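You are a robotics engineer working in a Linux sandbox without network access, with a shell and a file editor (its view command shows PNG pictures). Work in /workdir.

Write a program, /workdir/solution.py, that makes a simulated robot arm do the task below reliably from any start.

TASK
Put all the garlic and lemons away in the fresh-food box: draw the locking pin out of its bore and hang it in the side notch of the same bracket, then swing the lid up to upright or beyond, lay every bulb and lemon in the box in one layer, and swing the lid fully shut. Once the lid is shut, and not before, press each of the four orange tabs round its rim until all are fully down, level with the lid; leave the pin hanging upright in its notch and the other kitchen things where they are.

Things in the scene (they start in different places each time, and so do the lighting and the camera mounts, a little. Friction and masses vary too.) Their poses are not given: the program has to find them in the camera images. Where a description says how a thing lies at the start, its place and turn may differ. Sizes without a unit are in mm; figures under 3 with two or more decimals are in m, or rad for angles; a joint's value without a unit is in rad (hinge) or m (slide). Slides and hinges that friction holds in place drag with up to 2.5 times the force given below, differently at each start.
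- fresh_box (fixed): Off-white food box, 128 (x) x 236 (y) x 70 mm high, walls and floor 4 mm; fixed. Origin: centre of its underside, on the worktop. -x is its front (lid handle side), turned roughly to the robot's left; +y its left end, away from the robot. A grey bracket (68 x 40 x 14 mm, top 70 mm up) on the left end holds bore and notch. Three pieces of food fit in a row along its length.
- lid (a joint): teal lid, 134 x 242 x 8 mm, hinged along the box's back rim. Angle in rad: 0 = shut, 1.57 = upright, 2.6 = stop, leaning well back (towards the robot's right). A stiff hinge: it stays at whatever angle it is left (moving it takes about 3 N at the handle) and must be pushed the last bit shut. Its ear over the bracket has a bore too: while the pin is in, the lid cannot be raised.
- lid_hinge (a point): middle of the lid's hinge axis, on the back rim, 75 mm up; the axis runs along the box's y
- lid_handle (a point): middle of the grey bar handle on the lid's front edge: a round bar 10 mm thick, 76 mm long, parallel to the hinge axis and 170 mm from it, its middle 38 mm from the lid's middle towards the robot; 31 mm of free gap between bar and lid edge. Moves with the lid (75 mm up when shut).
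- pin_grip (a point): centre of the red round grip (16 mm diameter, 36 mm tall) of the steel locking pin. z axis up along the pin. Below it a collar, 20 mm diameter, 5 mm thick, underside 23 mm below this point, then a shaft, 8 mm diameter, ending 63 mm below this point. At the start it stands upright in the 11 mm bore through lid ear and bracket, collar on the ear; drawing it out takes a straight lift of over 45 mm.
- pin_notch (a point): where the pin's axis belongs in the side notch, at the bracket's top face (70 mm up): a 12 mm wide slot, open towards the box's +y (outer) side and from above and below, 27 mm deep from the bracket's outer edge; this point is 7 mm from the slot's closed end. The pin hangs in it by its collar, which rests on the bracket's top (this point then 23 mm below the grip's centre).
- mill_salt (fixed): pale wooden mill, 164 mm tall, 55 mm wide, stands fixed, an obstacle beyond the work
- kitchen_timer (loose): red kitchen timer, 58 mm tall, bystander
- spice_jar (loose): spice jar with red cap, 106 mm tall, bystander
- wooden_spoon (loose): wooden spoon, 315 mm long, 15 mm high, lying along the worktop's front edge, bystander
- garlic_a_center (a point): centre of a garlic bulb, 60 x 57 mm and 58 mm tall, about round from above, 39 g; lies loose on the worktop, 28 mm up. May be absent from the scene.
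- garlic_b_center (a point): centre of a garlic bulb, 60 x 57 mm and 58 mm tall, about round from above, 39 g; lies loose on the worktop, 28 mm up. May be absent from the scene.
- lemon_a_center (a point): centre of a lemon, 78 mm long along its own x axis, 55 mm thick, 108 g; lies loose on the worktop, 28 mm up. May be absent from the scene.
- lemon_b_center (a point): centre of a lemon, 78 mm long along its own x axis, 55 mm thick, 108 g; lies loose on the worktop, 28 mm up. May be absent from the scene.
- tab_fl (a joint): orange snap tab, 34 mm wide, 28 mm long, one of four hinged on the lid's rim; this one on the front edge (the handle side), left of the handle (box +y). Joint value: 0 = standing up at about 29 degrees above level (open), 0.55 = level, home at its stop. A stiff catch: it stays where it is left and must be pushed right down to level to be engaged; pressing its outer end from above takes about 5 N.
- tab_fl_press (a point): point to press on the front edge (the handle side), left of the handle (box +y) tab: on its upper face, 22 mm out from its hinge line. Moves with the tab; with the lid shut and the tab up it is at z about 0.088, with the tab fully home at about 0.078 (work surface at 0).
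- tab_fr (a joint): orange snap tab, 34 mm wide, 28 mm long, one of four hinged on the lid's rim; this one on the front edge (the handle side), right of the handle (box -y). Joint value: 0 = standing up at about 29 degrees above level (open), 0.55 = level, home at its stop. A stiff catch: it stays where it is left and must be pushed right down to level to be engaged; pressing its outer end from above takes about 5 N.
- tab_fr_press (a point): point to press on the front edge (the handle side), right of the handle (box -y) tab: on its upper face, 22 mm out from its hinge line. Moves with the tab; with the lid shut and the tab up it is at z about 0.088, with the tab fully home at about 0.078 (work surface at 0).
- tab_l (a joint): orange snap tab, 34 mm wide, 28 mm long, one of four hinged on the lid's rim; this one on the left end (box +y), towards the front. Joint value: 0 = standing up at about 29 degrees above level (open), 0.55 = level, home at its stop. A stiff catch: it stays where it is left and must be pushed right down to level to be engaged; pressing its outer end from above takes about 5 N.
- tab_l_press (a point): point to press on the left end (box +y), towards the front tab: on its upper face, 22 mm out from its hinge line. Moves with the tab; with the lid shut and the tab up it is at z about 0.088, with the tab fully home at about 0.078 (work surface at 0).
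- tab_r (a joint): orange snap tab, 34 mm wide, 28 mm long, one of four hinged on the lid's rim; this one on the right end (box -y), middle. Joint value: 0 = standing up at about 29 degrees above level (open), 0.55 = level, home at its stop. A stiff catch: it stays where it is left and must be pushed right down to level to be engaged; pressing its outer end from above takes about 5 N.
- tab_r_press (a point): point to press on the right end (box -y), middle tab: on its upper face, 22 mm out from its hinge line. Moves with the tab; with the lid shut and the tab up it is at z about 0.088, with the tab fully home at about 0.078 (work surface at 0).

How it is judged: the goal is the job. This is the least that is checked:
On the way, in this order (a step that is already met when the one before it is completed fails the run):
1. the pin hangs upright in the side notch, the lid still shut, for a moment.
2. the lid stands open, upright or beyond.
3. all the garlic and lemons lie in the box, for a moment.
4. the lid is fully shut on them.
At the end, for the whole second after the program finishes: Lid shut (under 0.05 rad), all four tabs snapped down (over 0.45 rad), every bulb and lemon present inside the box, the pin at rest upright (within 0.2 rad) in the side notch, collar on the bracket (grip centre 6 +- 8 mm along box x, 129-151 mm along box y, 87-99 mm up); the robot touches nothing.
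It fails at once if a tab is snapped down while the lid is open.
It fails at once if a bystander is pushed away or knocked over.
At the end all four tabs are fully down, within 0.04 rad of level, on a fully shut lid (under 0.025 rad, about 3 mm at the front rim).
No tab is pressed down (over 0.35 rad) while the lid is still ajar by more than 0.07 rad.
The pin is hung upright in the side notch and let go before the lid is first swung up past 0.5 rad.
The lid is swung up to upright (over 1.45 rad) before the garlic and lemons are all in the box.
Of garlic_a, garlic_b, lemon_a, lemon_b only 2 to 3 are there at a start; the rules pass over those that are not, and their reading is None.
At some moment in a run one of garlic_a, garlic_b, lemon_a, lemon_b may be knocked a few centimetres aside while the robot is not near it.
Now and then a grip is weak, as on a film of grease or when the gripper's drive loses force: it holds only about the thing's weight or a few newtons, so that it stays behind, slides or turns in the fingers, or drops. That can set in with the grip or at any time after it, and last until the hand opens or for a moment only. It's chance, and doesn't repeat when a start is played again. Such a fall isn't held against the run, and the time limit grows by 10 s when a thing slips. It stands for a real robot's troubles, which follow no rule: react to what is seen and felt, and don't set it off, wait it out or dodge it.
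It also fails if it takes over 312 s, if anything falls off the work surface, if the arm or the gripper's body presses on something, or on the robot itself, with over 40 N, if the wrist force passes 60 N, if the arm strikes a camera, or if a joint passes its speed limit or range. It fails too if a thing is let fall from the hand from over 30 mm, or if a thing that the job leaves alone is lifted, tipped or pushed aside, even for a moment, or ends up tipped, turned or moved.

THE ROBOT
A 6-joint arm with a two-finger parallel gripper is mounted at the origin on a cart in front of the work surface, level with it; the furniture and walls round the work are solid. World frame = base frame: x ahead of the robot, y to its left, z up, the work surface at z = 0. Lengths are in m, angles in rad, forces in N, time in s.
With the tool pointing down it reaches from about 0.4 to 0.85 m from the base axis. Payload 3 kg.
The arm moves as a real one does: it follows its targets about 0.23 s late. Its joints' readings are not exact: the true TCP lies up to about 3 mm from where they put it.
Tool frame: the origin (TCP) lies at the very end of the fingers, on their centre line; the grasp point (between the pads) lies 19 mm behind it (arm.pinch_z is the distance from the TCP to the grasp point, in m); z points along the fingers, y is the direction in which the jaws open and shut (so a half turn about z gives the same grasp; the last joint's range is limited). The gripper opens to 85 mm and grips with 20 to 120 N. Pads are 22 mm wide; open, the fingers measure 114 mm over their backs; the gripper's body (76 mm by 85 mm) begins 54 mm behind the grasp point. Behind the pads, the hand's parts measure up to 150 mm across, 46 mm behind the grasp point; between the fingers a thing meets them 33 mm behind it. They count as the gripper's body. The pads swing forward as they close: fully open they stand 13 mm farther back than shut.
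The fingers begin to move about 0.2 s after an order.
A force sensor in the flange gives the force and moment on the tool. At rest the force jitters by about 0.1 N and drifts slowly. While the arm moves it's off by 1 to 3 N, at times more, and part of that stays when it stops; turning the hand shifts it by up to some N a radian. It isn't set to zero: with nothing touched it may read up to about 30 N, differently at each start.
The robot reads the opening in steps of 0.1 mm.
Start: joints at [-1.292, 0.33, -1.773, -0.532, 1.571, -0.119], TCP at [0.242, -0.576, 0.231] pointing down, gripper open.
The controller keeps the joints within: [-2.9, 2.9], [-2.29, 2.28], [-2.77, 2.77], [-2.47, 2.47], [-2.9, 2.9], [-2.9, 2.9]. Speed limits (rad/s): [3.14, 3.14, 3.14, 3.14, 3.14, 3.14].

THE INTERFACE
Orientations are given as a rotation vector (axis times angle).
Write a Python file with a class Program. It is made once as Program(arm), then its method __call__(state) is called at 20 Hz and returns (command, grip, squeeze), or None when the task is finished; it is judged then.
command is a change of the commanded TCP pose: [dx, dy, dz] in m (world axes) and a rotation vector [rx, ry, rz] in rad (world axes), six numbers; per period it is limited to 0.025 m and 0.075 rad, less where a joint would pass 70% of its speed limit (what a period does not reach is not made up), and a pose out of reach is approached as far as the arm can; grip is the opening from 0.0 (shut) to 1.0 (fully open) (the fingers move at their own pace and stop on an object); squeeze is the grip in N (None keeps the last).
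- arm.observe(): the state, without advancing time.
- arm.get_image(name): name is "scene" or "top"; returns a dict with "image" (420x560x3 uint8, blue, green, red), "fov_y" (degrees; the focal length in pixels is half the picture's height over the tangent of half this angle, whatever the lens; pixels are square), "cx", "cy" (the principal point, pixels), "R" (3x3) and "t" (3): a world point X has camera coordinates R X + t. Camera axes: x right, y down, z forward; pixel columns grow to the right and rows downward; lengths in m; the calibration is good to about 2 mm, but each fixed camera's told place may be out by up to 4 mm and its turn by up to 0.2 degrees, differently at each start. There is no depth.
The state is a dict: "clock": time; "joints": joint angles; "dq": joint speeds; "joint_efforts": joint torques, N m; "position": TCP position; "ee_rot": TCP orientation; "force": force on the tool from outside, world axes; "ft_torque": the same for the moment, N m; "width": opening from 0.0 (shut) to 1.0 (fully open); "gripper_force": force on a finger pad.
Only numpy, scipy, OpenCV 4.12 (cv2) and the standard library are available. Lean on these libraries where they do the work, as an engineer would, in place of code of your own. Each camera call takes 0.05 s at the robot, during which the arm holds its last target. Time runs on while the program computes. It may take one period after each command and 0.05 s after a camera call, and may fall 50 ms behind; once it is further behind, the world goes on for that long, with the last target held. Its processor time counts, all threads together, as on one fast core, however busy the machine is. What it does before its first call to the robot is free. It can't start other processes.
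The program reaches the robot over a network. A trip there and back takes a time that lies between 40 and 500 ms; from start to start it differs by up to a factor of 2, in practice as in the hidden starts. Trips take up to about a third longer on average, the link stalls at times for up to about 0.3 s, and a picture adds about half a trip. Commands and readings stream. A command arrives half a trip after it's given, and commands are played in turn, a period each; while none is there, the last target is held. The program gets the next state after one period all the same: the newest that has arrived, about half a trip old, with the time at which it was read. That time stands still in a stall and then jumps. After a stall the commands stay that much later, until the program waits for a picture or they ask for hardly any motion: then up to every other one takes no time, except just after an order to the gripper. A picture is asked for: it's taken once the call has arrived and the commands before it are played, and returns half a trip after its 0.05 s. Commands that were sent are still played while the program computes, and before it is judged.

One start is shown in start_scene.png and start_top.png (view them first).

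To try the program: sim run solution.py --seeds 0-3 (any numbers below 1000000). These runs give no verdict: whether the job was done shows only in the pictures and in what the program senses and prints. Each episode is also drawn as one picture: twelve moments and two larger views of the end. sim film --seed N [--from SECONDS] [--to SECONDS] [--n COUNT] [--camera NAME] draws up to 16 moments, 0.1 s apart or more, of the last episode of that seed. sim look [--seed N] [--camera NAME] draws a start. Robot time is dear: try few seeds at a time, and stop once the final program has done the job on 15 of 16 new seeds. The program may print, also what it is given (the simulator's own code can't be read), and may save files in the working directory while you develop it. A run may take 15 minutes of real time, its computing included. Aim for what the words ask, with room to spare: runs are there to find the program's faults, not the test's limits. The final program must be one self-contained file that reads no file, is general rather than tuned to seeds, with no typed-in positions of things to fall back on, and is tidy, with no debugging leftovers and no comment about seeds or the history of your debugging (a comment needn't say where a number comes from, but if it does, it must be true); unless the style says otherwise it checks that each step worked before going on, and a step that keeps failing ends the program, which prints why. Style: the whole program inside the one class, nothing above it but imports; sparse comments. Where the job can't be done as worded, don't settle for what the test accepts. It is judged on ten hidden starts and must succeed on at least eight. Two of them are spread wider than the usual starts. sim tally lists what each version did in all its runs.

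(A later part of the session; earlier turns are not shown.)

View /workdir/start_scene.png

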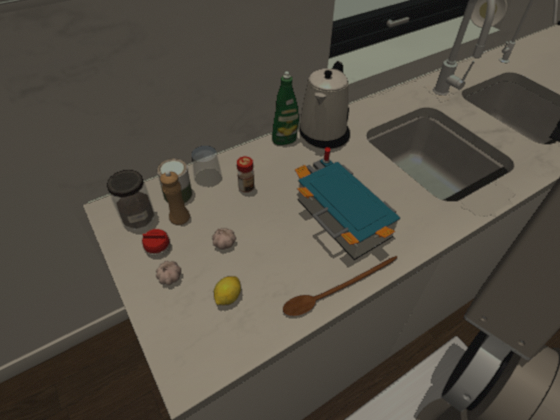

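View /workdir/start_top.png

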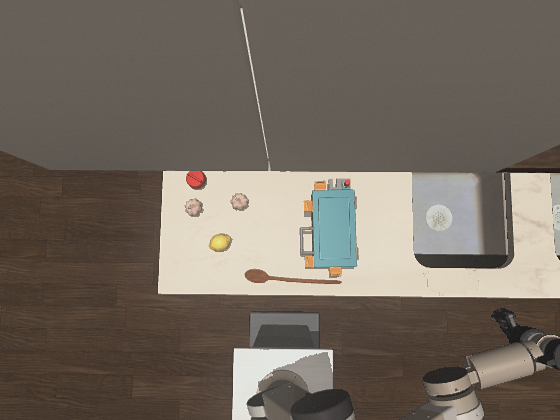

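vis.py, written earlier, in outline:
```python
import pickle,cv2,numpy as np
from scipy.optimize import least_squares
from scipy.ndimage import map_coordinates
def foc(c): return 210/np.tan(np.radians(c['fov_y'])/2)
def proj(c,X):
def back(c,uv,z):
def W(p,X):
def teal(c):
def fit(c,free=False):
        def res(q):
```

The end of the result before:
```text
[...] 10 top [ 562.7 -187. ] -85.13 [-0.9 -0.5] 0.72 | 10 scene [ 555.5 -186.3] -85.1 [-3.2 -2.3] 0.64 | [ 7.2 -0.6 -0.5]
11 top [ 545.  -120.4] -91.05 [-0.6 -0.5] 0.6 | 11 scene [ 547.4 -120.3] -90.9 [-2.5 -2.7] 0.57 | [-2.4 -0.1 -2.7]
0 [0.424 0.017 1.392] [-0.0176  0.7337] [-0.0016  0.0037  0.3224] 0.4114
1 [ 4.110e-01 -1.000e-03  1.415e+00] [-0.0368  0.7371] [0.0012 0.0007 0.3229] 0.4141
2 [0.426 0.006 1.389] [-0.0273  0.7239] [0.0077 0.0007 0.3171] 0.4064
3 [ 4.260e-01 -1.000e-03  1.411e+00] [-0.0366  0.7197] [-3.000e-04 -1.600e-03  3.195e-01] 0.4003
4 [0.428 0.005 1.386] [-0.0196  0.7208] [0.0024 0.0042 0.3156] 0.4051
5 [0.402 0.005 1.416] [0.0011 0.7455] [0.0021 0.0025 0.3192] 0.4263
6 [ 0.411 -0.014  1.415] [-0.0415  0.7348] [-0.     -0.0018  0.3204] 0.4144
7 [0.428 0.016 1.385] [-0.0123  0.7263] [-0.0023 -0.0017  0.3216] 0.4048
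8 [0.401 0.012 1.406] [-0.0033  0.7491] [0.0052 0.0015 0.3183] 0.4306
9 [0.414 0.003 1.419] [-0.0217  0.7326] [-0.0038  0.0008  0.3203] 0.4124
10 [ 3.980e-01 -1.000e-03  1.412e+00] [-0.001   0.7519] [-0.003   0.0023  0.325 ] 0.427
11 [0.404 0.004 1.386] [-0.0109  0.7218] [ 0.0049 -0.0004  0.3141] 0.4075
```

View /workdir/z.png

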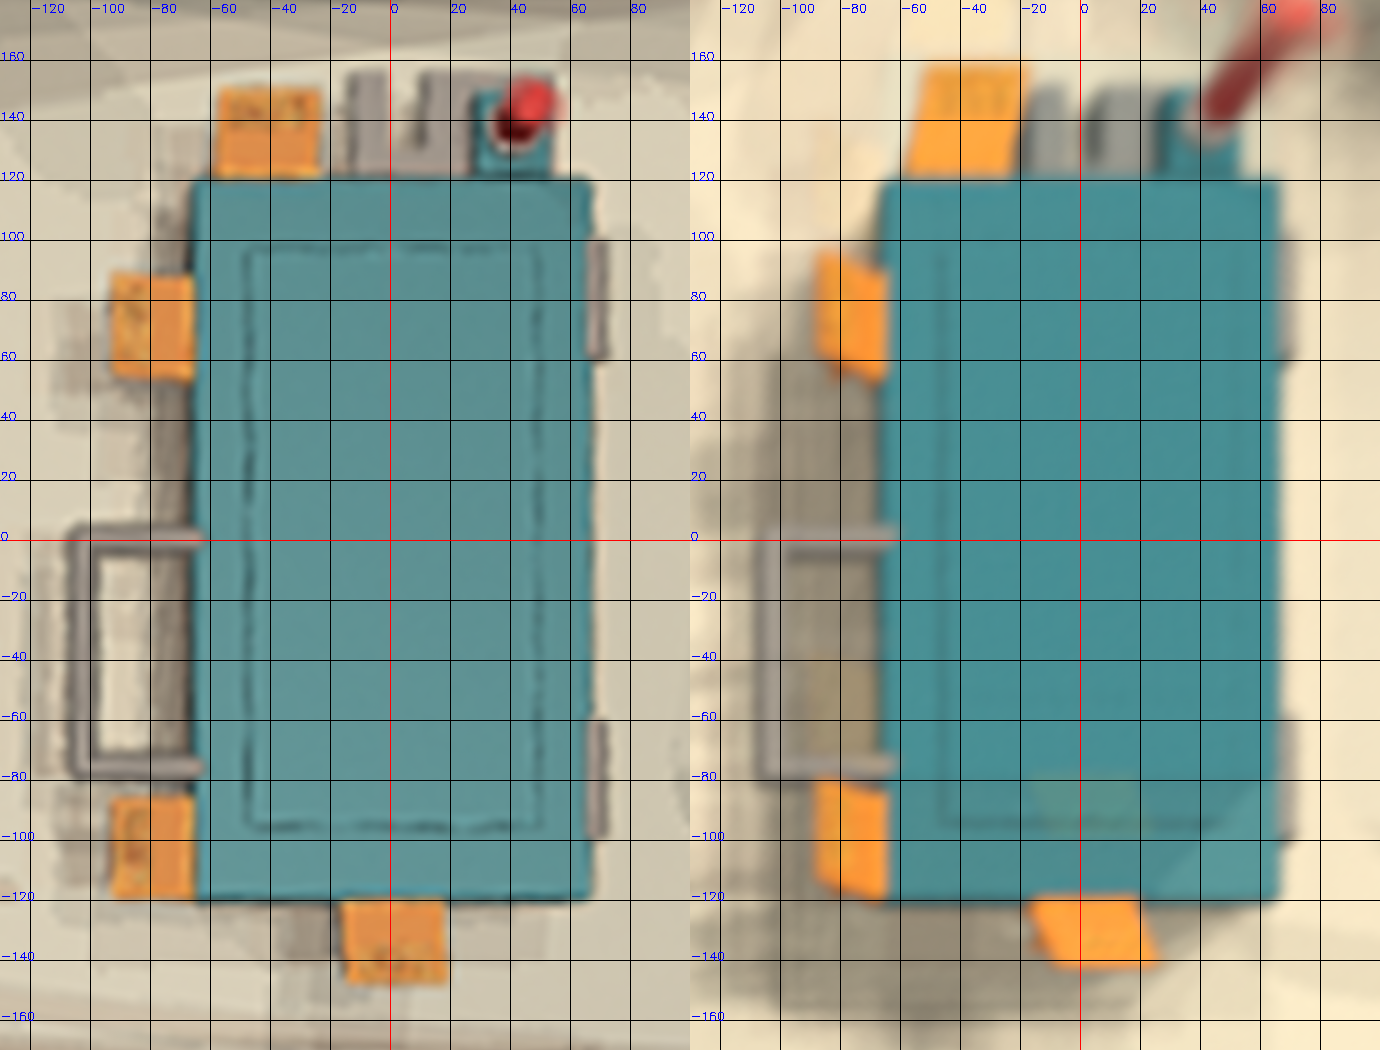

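```bash
cd /workdir; cat > ex1.py <<'E'
import numpy as np, cv2, pickle
from scipy.spatial.transform import Rotation as Rot
class Program:
    def __init__(s, arm):
        s.arm=arm; s.st=arm.observe(); s.p=s.st['position'].copy(); s.R=Rot.from_rotvec(s.st['ee_rot']); s.g=1.; s.log=[]; s.im=[]; s.gen=s.run()
    def __call__(s,st):
        s.st=st; s.log.append((dict(st),s.p.copy(),s.R.as_rotvec(),s.g))
        r=next(s.gen,None)
        if r is None: pickle.dump((s.log,s.im),open('/workdir/data/ex1.pkl','wb'))
        return r
    def step(s,p,R):
        c=np.r_[p-s.p,(R*s.R.inv()).as_rotvec()]; s.p=np.array(p); s.R=R; return c,s.g,40
    def wait(s,t):
        for _ in range(int(t*20)): yield s.step(s.p,s.R)
    def move(s,p,yaw=0,tilt=(0,0),v=.25):
        R=Rot.from_rotvec([*tilt,0])*Rot.from_euler('xz',[np.pi,yaw]); p=np.array(p); p0,R0=s.p,s.R; rv=(R*R0.inv()).as_rotvec()
        n=int(max(np.linalg.norm(p-p0)/v,np.linalg.norm(rv)/.8,.3)*30)
        for i in range(1,n+1):
            u=i/n;u=u*u*(3-2*u); yield s.step(p0+u*(p-p0),Rot.from_rotvec(u*rv)*R0)
    def snap(s):
        yield from s.wait(1)
        s.im.append(({n:s.arm.get_image(n) for n in('scene','top')},s.st))
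    def run(s):
        yield from s.move([.42,-.3,.2],0); yield from s.snap()
        yield from s.move([.45,.0,.15],0,(.3,-.3)); yield from s.snap()
        yield from s.move([.45,.2,.12],np.pi/2); yield from s.snap()
        yield from s.move([.45,.05,.1],-.6); yield from s.snap()
        for g in (.7,.3,0): s.g=g; yield from s.snap()
        yield from s.move([.45,.05,.012],-.6); yield from s.wait(1)
        f0=s.st['force'].copy()
        while s.st['force'][2]-f0[2]<8 and s.p[2]>-.01: yield s.step(s.p-[0,0,.0002],s.R)
        yield from s.wait(1.5)
        yield from s.move([.45,.05,.1],-.6); yield from s.wait(1)
E
sim run ex1.py --seeds 8; cat > a1.py <<'E'
import pickle,numpy as np,cv2
import matplotlib; 
E
python3 -c "import matplotlib" ; python3 - <<'E'
import pickle,numpy as np,cv2
log,im=pickle.load(open('/workdir/data/ex1.pkl','rb'))
np.set_printoptions(precision=4,suppress=True,linewidth=200)
for i,(st,p,r,g) in enumerate(log):
    if i%10==0 or (p[2]<.004 and i%2==0): print(i,round(st['clock'],2),p,(st['position']-p)*1000,st['force'].round(1),g,round(st['width'],3))
cv2.imwrite('/workdir/z.png',np.vstack([np.hstack([im[k][0][n]['image'] for k in (0,2,3)]) for n in('scene','top')]))
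E
```

View /workdir/z.png

```text
seed 8: stopped at 26.21 s: the force at the wrist passed 60 N (26.21 s)
  peaks (forces smoothed over 0.04 s; joint_speed as a share of its limit): {'wrist_N': 60.11, 'joint_speed': 0.32}
seed 8 drawn, picture: /workdir/pics/film_13_8.png
1 run
Traceback (most recent call last):
  File "<string>", line 1, in <module>
    import matplotlib
ModuleNotFoundError: No module named 'matplotlib'
Traceback (most recent call last):
  File "<stdin>", line 2, in <module>
FileNotFoundError: [Errno 2] No such file or directory: '/workdir/data/ex1.pkl'
```

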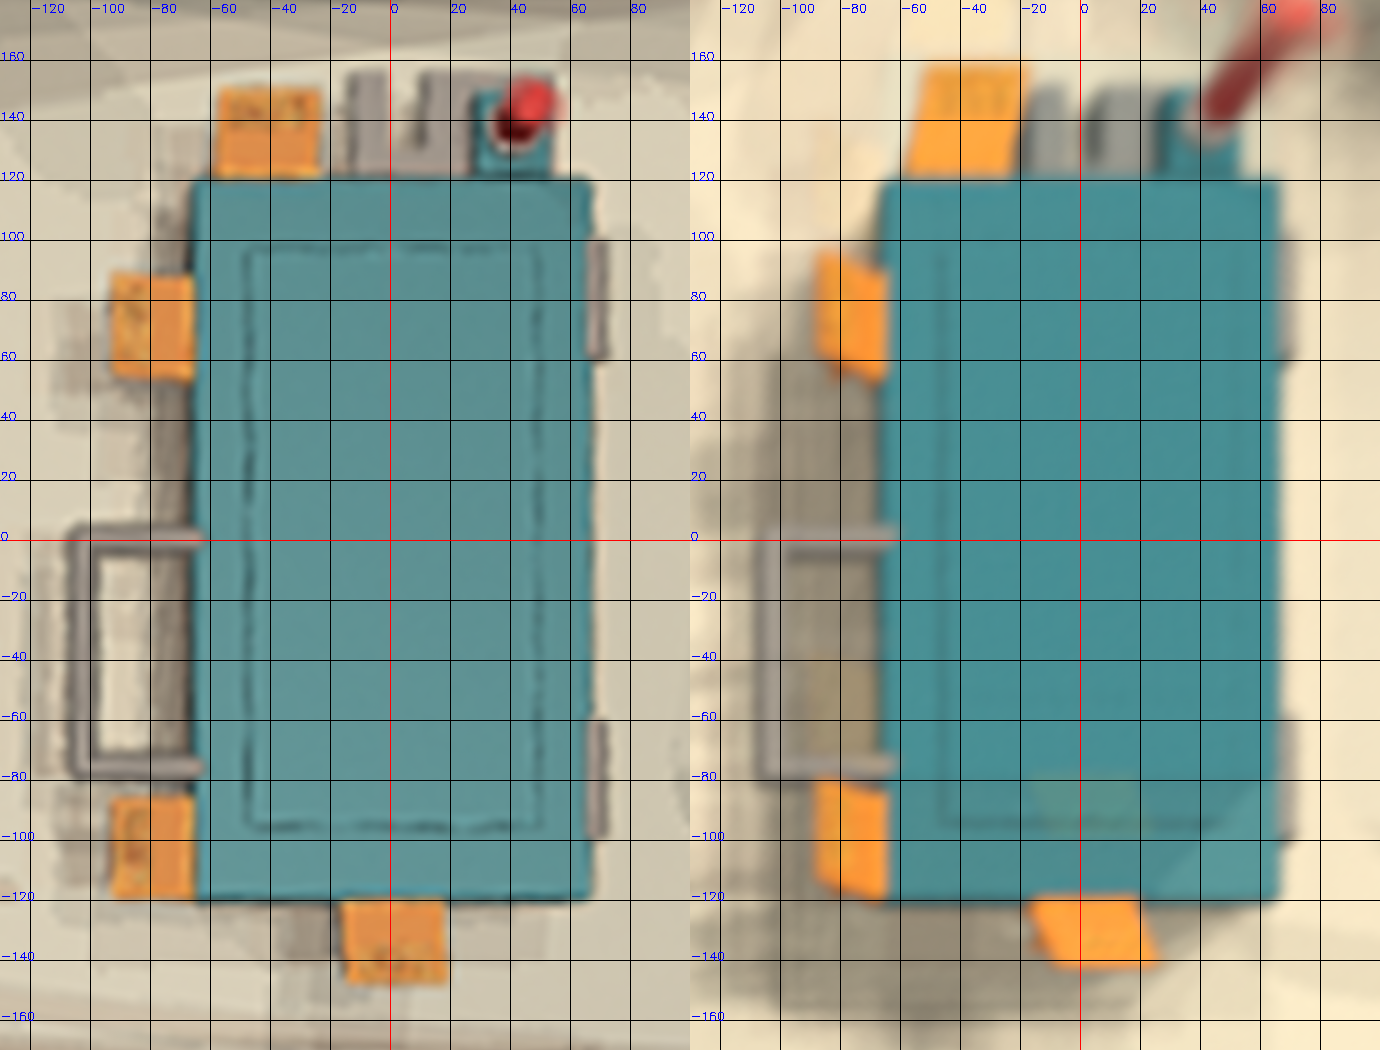

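```bash
cd /workdir; python3 - <<'E'
s=open('ex1.py').read()
s=s.replace("s.log.append((dict(st),s.p.copy(),s.R.as_rotvec(),s.g))","pickle.dump((dict(st),s.p.copy(),s.R.as_rotvec(),s.g),s.f); s.f.flush()")
s=s.replace("s.log=[];","s.f=open('/workdir/data/ex1.log','wb');")
s=s.replace("        if r is None: pickle.dump((s.log,s.im),open('/workdir/data/ex1.pkl','wb'))\n","")
s=s.replace("        yield from s.move([.45,.05,.012]","        pickle.dump(s.im,open('/workdir/data/ex1.pkl','wb'))\n        yield from s.move([.45,.05,.005]").replace("<8 and","<3 and").replace(".0002]",".00006]")
open('ex1.py','w').write(s)
E
sim run ex1.py --seeds 8; cat > ld.py <<'E'
import pickle,numpy as np
np.set_printoptions(precision=4,suppress=True,linewidth=200)
def load(fn):
    f=open(fn,'rb');o=[]
    while 1:
        try:o.append(pickle.load(f))
        except Exception: return o
E
python3 - <<'E'
from ld import *
import cv2
im=pickle.load(open('/workdir/data/ex1.pkl','rb'));log=load('data/ex1.log')
for i,(st,p,r,g) in enumerate(log):
    if i%10==0 or (p[2]<.002 and i%2==0): print(i,round(st['clock'],2),p,((st['position']-p)*1000).round(2),st['force'].round(1),g,round(st['width'],3))
cv2.imwrite('/workdir/z.png',np.vstack([np.hstack([im[k][0][n]['image'] for k in (0,2,3)]) for n in('scene','top')]))
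E
```

View /workdir/z.png

```text
seed 8: ran (32.37 s)
  peaks (forces smoothed over 0.04 s; joint_speed as a share of its limit): {'wrist_N': 20.36, 'joint_speed': 0.32}
seed 8 drawn, picture: /workdir/pics/film_14_8.png
1 run
0 0.0 [ 0.242  -0.576   0.2307] [0. 0. 0.] [-0.3 -0.   6.7] 1.0 1.0
10 0.47 [ 0.2664 -0.5381  0.2265] [-20.47 -30.27   2.37] [-0.8  0.2  6.4] 1.0 1.0
20 0.97 [ 0.3217 -0.4524  0.217 ] [-34.79 -54.91   6.42] [0.6 0.  6.6] 1.0 1.0
30 1.47 [ 0.381  -0.3604  0.2067] [-34.72 -55.36   6.54] [ 2.5 -1.8  7.1] 1.0 1.0
40 1.97 [ 0.4175 -0.3038  0.2004] [-18.84 -30.11   3.75] [4.4 0.4 7. ] 1.0 1.0
50 2.47 [ 0.42 -0.3   0.2 ] [-0.77 -1.55  0.76] [4.3 0.1 6.7] 1.0 1.0
60 2.97 [ 0.42 -0.3   0.2 ] [-0.05 -0.39  0.65] [ 4.1 -0.7  6.4] 1.0 1.0
70 3.82 [ 0.423  -0.2704  0.1951] [ -2.54 -26.46   4.64] [ 4.4 -0.3  6.3] 1.0 1.0
80 4.32 [ 0.4338 -0.1625  0.1771] [ -6.33 -69.39  11.94] [ 4.1 -0.8  6.4] 1.0 1.0
90 4.82 [ 0.4453 -0.0469  0.1578] [ -4.66 -68.27  14.67] [4.7 0.7 6.2] 1.0 1.0
100 5.32 [0.45 0.   0.15] [ -0.27 -19.9    7.14] [ 3.3 -0.6  6.3] 1.0 1.0
110 5.82 [0.45 0.   0.15] [ 0.25 -0.56  1.49] [ 4.  -0.6  6. ] 1.0 1.0
120 6.64 [0.45   0.0002 0.15  ] [ 0.07 -0.4   0.6 ] [ 4.1 -1.2  6.7] 1.0 1.0
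130 7.14 [0.45   0.0177 0.1473] [ -2.17 -10.9   -0.27] [ 4.2 -0.   6.2] 1.0 1.0
140 7.64 [0.45   0.0563 0.1415] [ -0.61 -23.82   3.3 ] [4.5 0.9 6.1] 1.0 1.0
150 8.14 [0.45   0.105  0.1343] [ -0.63 -28.96   3.91] [5.5 1.3 6.5] 1.0 1.0
160 8.64 [0.45   0.1525 0.1271] [  0.47 -28.23   7.52] [5.8 3.4 7.3] 1.0 1.0
170 9.14 [0.45   0.1878 0.1218] [  0.4  -19.78   6.62] [6.2 4.  7. ] 1.0 1.0
180 9.64 [0.45 0.2  0.12] [ 0.12 -5.02  1.93] [4.7 5.4 7.1] 1.0 1.0
190 10.13 [0.45 0.2  0.12] [ 0.08 -0.32  0.62] [4.8 5.7 6.6] 1.0 1.0
200 10.97 [0.45   0.1999 0.12  ] [ 0.08 -0.16  0.59] [4.9 5.2 6.8] 1.0 1.0
210 11.47 [0.45   0.1925 0.119 ] [0.08 7.31 1.58] [5.1 5.5 6.8] 1.0 1.0
220 11.96 [0.45   0.175  0.1167] [-0.09 17.92  1.99] [6.4 6.3 6.7] 1.0 1.0
230 12.47 [0.45   0.1509 0.1135] [-0.66 23.68  0.76] [7.3 5.2 7.4] 1.0 1.0
240 12.97 [0.45   0.1236 0.1098] [-0.76 26.89  0.79] [6.7 3.  6.6] 1.0 1.0
250 13.47 [0.45   0.0965 0.1062] [-0.66 26.9   0.96] [4.9 2.1 6.7] 1.0 1.0
260 13.96 [0.45   0.0729 0.1031] [-0.07 23.83  2.01] [4.4 0.6 6.6] 1.0 1.0
270 14.47 [0.45   0.0563 0.1008] [ 0.9  16.86  3.56] [4.  1.1 6.6] 1.0 1.0
280 14.97 [0.45 0.05 0.1 ] [0.93 6.96 2.26] [2.4 0.8 6.2] 1.0 1.0
290 15.46 [0.45 0.05 0.1 ] [ 0.13 -0.05  0.66] [2.5 0.2 6.3] 1.0 1.0
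300 15.97 [0.45 0.05 0.1 ] [ 0.07 -0.35  0.57] [2.3 0.6 6.2] 1.0 1.0
310 16.81 [0.45 0.05 0.1 ] [ 0.06 -0.35  0.57] [2.1 0.3 6.3] 0.7 0.701
320 17.32 [0.45 0.05 0.1 ] [ 0.07 -0.35  0.57] [2.6 0.6 6.1] 0.7 0.7
330 18.27 [0.45 0.05 0.1 ] [ 0.07 -0.35  0.58] [2.6 0.7 6.1] 0.3 0.314
340 18.77 [0.45 0.05 0.1 ] [ 0.07 -0.35  0.57] [2.4 0.4 6.3] 0.3 0.3
350 19.59 [0.45 0.05 0.1 ] [ 0.07 -0.35  0.57] [2.5 0.5 6.1] 0 0.0
360 20.09 [0.45 0.05 0.1 ] [ 0.07 -0.35  0.57] [2.4 0.3 6.2] 0 0.0
370 20.93 [0.45   0.05   0.0072] [ 1.34 -0.42 58.95] [ 2.2 -0.3  7.2] 0 0.0
380 21.43 [0.45  0.05  0.005] [-2.7  -0.2   1.18] [1.5 0.3 6.6] 0 0.0
390 21.93 [0.45  0.05  0.005] [-0.14 -0.34  0.54] [ 1.4 -0.7  6.9] 0 0.0
400 22.43 [0.45   0.05   0.0045] [ 0.05 -0.35  0.92] [ 1.3 -0.5  6.9] 0 0.0
410 22.93 [0.45   0.05   0.0039] [ 0.06 -0.35  0.93] [ 1.2 -0.7  7.5] 0 0.0
420 23.43 [0.45   0.05   0.0033] [ 0.09 -0.09  0.94] [ 1.3 -0.   7.3] 0 0.0
430 23.93 [0.45   0.05   0.0027] [ 0.09 -0.08  0.94] [ 1.5 -0.4  7.2] 0 0.0
440 24.43 [0.45   0.05   0.0021] [ 0.09 -0.09  0.94] [ 1.6 -0.3  6.7] 0 0.0
442 24.52 [0.45   0.05   0.0019] [ 0.08 -0.08  0.94] [ 1.9 -0.4  7.3] 0 0.0
444 24.62 [0.45   0.05   0.0018] [ 0.09 -0.09  0.95] [ 2.2 -0.5  7.4] 0 0.0
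446 24.73 [0.45   0.05   0.0017] [ 0.08 -0.09  0.94] [ 1.7 -0.4  7. ] 0 0.0
448 24.82 [0.45   0.05   0.0016] [ 0.09 -0.09  0.94] [ 2.1 -0.9  7.3] 0 0.0
450 24.93 [0.45   0.05   0.0015] [ 0.08 -0.08  0.93] [ 2.3 -0.6  7.2] 0 0.0
452 25.02 [0.45   0.05   0.0013] [ 0.08 -0.08  0.94] [ 2.6 -0.   7.2] 0 0.0
454 25.12 [0.45   0.05   0.0012] [ 0.08 -0.08  0.94] [ 2.3 -0.1  7. ] 0 0.0
456 25.23 [0.45   0.05   0.0011] [ 0.08 -0.09  0.94] [ 2.1 -0.4  7.4] 0 0.0
458 25.32 [0.45  0.05  0.001] [ 0.08 -0.08  0.93] [ 2.6 -0.3  7.3] 0 0.0
460 25.43 [0.45   0.05   0.0009] [ 0.08 -0.08  0.94] [ 1.9 -0.6  7.2] 0 0.0
462 25.52 [0.45   0.05   0.0007] [ 0.08 -0.09  0.94] [ 2.1 -0.   7.1] 0 0.0
464 25.62 [0.45   0.05   0.0006] [ 0.09 -0.09  0.94] [ 2.  -0.3  7.1] 0 0.0
466 25.73 [0.45   0.05   0.0005] [ 0.08 -0.09  0.94] [ 1.8 -0.6  7. ] 0 0.0
468 25.82 [0.45   0.05   0.0004] [ 0.08 -0.09  0.94] [ 2.1 -0.6  7. ] 0 0.0
470 25.93 [0.45   0.05   0.0003] [ 0.09 -0.09  0.95] [ 1.8 -0.1  6.9] 0 0.0
472 26.02 [0.45   0.05   0.0001] [ 0.08 -0.09  0.94] [ 1.6 -0.4  7.4] 0 0.0
474 26.06 [0.45 0.05 0.  ] [ 0.09 -0.09  1.02] [ 1.7 -0.6  7.6] 0 0.0
476 26.06 [ 0.45    0.05   -0.0001] [ 0.09 -0.09  1.14] [ 1.7 -0.6  7.6] 0 0.0
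478 26.32 [ 0.45    0.05   -0.0002] [ 0.07 -0.36  0.97] [ 2.3 -0.1  7. ] 0 0.0
480 26.43 [ 0.45    0.05   -0.0003] [ 0.07 -0.35  0.99] [ 2.4 -0.2  7.3] 0 0.0
482 26.52 [ 0.45    0.05   -0.0005] [ 0.07 -0.36  0.99] [ 2.5 -0.2  7.2] 0 0.0
484 26.62 [ 0.45    0.05   -0.0006] [ 0.07 -0.35  0.97] [ 2.5 -0.2  6.8] 0 0.0
486 26.73 [ 0.45    0.05   -0.0007] [ 0.06 -0.36  0.96] [ 2.3 -0.1  7.1] 0 0.0
488 26.82 [ 0.45    0.05   -0.0008] [ 0.07 -0.36  0.97] [ 2.2 -0.1  6.8] 0 0.0
490 26.93 [ 0.45    0.05   -0.0009] [ 0.07 -0.36  0.96] [ 2.  -0.3  7.1] 0 0.0
492 27.02 [ 0.45    0.05   -0.0011] [ 0.07 -0.36  0.96] [ 1.6 -0.   6.9] 0 0.0
494 27.12 [ 0.45    0.05   -0.0012] [ 0.08 -0.36  0.97] [ 2.2 -0.3  6.9] 0 0.0
496 27.23 [ 0.45    0.05   -0.0013] [ 0.06 -0.36  0.96] [ 2.1 -0.1  7.1] 0 0.0
498 27.32 [ 0.45    0.05   -0.0014] [ 0.07 -0.35  0.96] [2.  0.4 7. ] 0 0.0
500 27.43 [ 0.45    0.05   -0.0015] [ 0.07 -0.36  0.96] [2.1 0.  7.2] 0 0.0
502 27.52 [ 0.45    0.05   -0.0017] [ 0.07 -0.36  0.97] [ 2.4 -0.   7.3] 0 0.0
504 27.62 [ 0.45    0.05   -0.0018] [ 0.08 -0.36  0.97] [ 2.2 -0.1  7.1] 0 0.0
506 27.73 [ 0.45    0.05   -0.0019] [ 0.07 -0.35  0.96] [ 2.1 -0.3  7. ] 0 0.0
508 27.82 [ 0.45   0.05  -0.002] [ 0.08 -0.35  0.97] [1.8 0.  8.2] 0 0.0
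510 27.93 [ 0.45    0.05   -0.0021] [ 0.11 -0.36  1.  ] [-1.6  0.  13.4] 0 0.0
512 28.02 [ 0.45    0.05   -0.0021] [ 0.14 -0.35  0.98] [-4.6  0.5 17.1] 0 0.0
514 28.12 [ 0.45    0.05   -0.0021] [ 0.17 -0.35  0.96] [-7.7  0.8 21.1] 0 0.0
516 28.23 [ 0.45    0.05   -0.0021] [ 0.19 -0.35  0.95] [-9.   0.6 22.5] 0 0.0
518 28.32 [ 0.45    0.05   -0.0021] [ 0.19 -0.34  0.95] [-9.3  0.5 23.2] 0 0.0
520 28.42 [ 0.45    0.05   -0.0021] [ 0.2  -0.34  0.94] [-9.8  0.4 23.6] 0 0.0
522 28.52 [ 0.45    0.05   -0.0021] [ 0.19 -0.35  0.93] [-9.9  0.4 23.7] 0 0.0
524 28.62 [ 0.45    0.05   -0.0021] [ 0.2  -0.34  0.94] [-9.9  0.5 24.2] 0 0.0
526 28.73 [ 0.45    0.05   -0.0021] [ 0.19 -0.34  0.94] [-10.2   0.4  23.8] 0 0.0
528 28.82 [ 0.45    0.05   -0.0021] [ 0.2  -0.34  0.94] [-9.8  0.5 23.8] 0 0.0
530 28.93 [ 0.45    0.05   -0.0021] [ 0.19 -0.35  0.94] [-9.8  0.5 23.4] 0 0.0
532 29.02 [ 0.45    0.05   -0.0021] [ 0.19 -0.34  0.94] [-10.    0.3  23.8] 0 0.0
534 29.12 [ 0.45    0.05   -0.0021] [ 0.19 -0.34  0.94] [-10.    0.5  23.6] 0 0.0
536 29.23 [ 0.45    0.05   -0.0021] [ 0.2  -0.35  0.94] [-9.7  0.5 23.8] 0 0.0
538 29.32 [ 0.45    0.05   -0.0021] [ 0.19 -0.35  0.94] [-9.9  0.6 24.1] 0 0.0
540 29.43 [ 0.45    0.05   -0.0001] [ 0.2  -0.34 -1.07] [-10.1   0.5  24. ] 0 0.0
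550 29.93 [0.45  0.05  0.098] [  5.69  -0.65 -61.78] [ 1.2 -0.2  5.4] 0 0.0
560 30.42 [0.45 0.05 0.1 ] [ 0.31 -0.36 -3.18] [ 1.9 -0.6  5.9] 0 0.0
570 30.93 [0.45 0.05 0.1 ] [ 0.1  -0.35  0.5 ] [ 2.1 -0.6  5.8] 0 0.0
```

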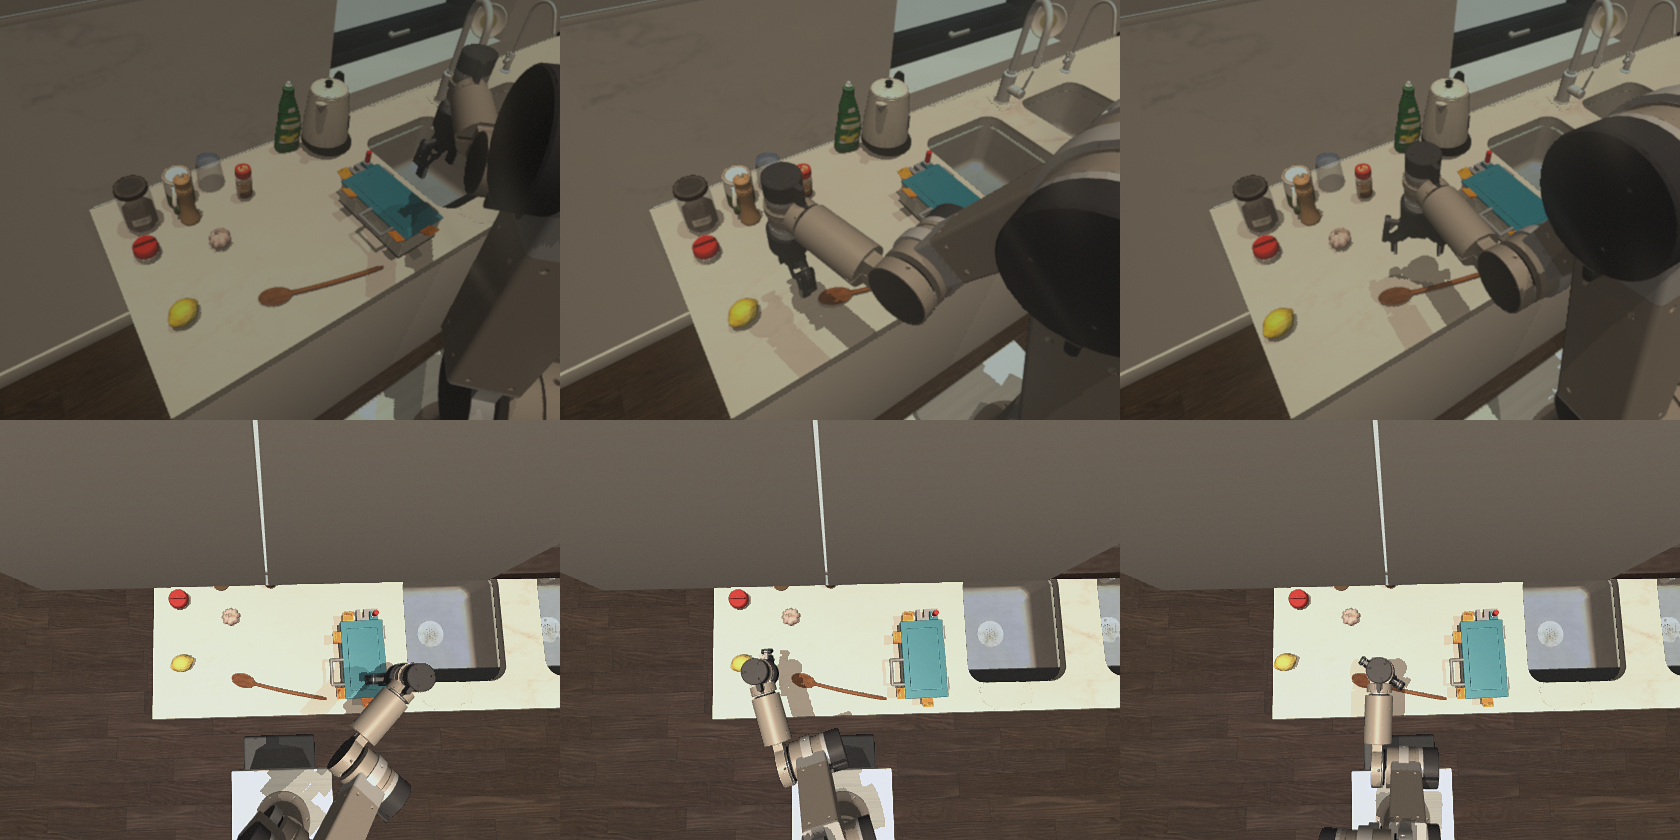

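```bash
cd /workdir; cat > kin.py <<'E'
from ld import *
from scipy.optimize import least_squares
from scipy.spatial.transform import Rotation as Rot
log=load('data/ex1.log')[::5]
Q=np.array([l[0]['joints'] for l in log]);P=np.array([l[0]['position'] for l in log]);RR=Rot.from_rotvec([l[0]['ee_rot'] for l in log]).as_matrix()
def f(x):
    d1,a2,a3,a4,d,L,o2,o3,a1=x
    t2=np.pi/2+Q[:,1]+o2; t3=np.pi/2+Q[:,1]+Q[:,2]+o3; t4=np.pi/2+Q[:,1]+Q[:,2]+Q[:,3]*S
    r=a1+a2*np.cos(t2)+a3*np.cos(t3)+a4*np.cos(t4); z=d1+a2*np.sin(t2)+a3*np.sin(t3)+a4*np.sin(t4)
    c,s=np.cos(Q[:,0]),np.sin(Q[:,0])
    return (np.c_[r*c-d*s,r*s+d*c,z]+L*RR[:,:,2]-P).ravel()
print(Q[::12])
Q0=Q.copy()
for s2 in(1,-1):
 for s3 in (1,-1):
  for S in (1,-1):
    Q=Q0*[1,s2,s3,1,1,1]
    r=least_squares(f,[.2,.45,.4,.2,.07,.3,0,0,0]);print(s2,s3,S,r.x,np.std(r.fun))
E
python3 kin.py
cat > v3.py <<'E'
from vis import *
def rectw(c,z=.028,sc=600):
    xs=np.arange(.80,.31,-1/sc);ys=np.arange(.47,-.02,-1/sc);Y,X=np.meshgrid(ys,xs)
    uv=proj(c,np.stack([X,Y,X*0+z],-1)).astype(np.float32)
    return cv2.remap(c['image'],uv[...,0],uv[...,1],cv2.INTER_LINEAR)
if __name__=='__main__':
  ds=[pickle.load(open(f'data/s{k}.pkl','rb')) for k in (0,4,5,7,9)]+[pickle.load(open('data/ex1.pkl','rb'))[3][0]]
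  rows=[]
  for n in('top','scene'):
    A=[rectw(d[n]) for d in ds]; rows.append(np.hstack(A) if n=='top' else cv2.convertScaleAbs(np.hstack(A),alpha=1.6))
    B=[];C=[]
    for a in A:
        L=np.log(cv2.GaussianBlur(a.astype(np.float32),(0,0),1)+4); rg=L[...,2]-L[...,1]; gb=L[...,1]-L[...,0]
        rg-=np.median(rg); gb-=np.median(gb)
        B.append(np.clip(128+rg*600,0,255));C.append(np.clip(128+gb*600,0,255))
    for Z in(B,C): rows.append(cv2.cvtColor(np.hstack(Z).astype(np.uint8),cv2.COLOR_GRAY2BGR))
  cv2.imwrite('z.png',np.vstack(rows))
E
python3 v3.py
```

View /workdir/z.png

```text
[[-1.292   0.3304 -1.7733 -0.5317  1.5708 -0.119 ]
 [-0.7651  0.1165 -2.1746 -0.7214  1.5708 -0.7651]
 [-0.3626  0.2705 -2.6874 -1.5716  1.9559 -0.3263]
 [ 0.2511  0.2785 -2.3599 -1.0725  1.5834 -1.2818]
 [ 0.1655  0.2834 -2.4104 -1.1158  1.5719 -0.6804]
 [-0.0541  0.2918 -2.4916 -1.2136  1.5695  0.5459]
 [-0.0541  0.2918 -2.4916 -1.2136  1.5695  0.5459]
 [-0.0541  0.7329 -2.4966 -1.6596  1.5707  0.5459]
 [-0.0541  0.7491 -2.4942 -1.6734  1.5695  0.5459]
 [-0.054   0.7583 -2.493  -1.6824  1.5695  0.5459]]
1 1 1 [0.4094 0.3545 0.1252 0.1014 0.074  0.2314 0.9914 0.0081 0.7058] 0.008104248895155134
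1 1 -1 [ 0.4473  0.586   0.2922  0.1658  0.0737  0.2369  1.1512 -0.5277  0.7701] 0.007772574044780915
1 -1 1 [ 0.2804 -0.1803  0.3264  0.4375  0.0754  0.2004  0.0321 -1.8247  1.084 ] 0.008279946846179994
1 -1 -1 [ 0.2081 -0.3737  0.7956  0.2566  0.0749  0.2111 -0.6859 -2.0959  0.8971] 0.004765492443650797
-1 1 1 [ 0.246   0.3475  0.2314  0.0911  0.0742  0.2263 -0.3052  0.5457  0.1355] 0.003110266036756358
-1 1 -1 [ 0.2755  0.3619  0.3148  0.232   0.0742  0.2269 -0.     -0.      0.    ] 6.898346892592993e-11
-1 -1 1 [ 0.4172  0.8471  0.3065  0.2089  0.0752  0.205  -1.8231 -1.4341  0.1   ] 0.011635925298665943
-1 -1 -1 [ 0.4227  0.6713  0.6169  0.1869  0.0755  0.1982 -2.17   -1.8707  0.1695] 0.010696919415967109
```

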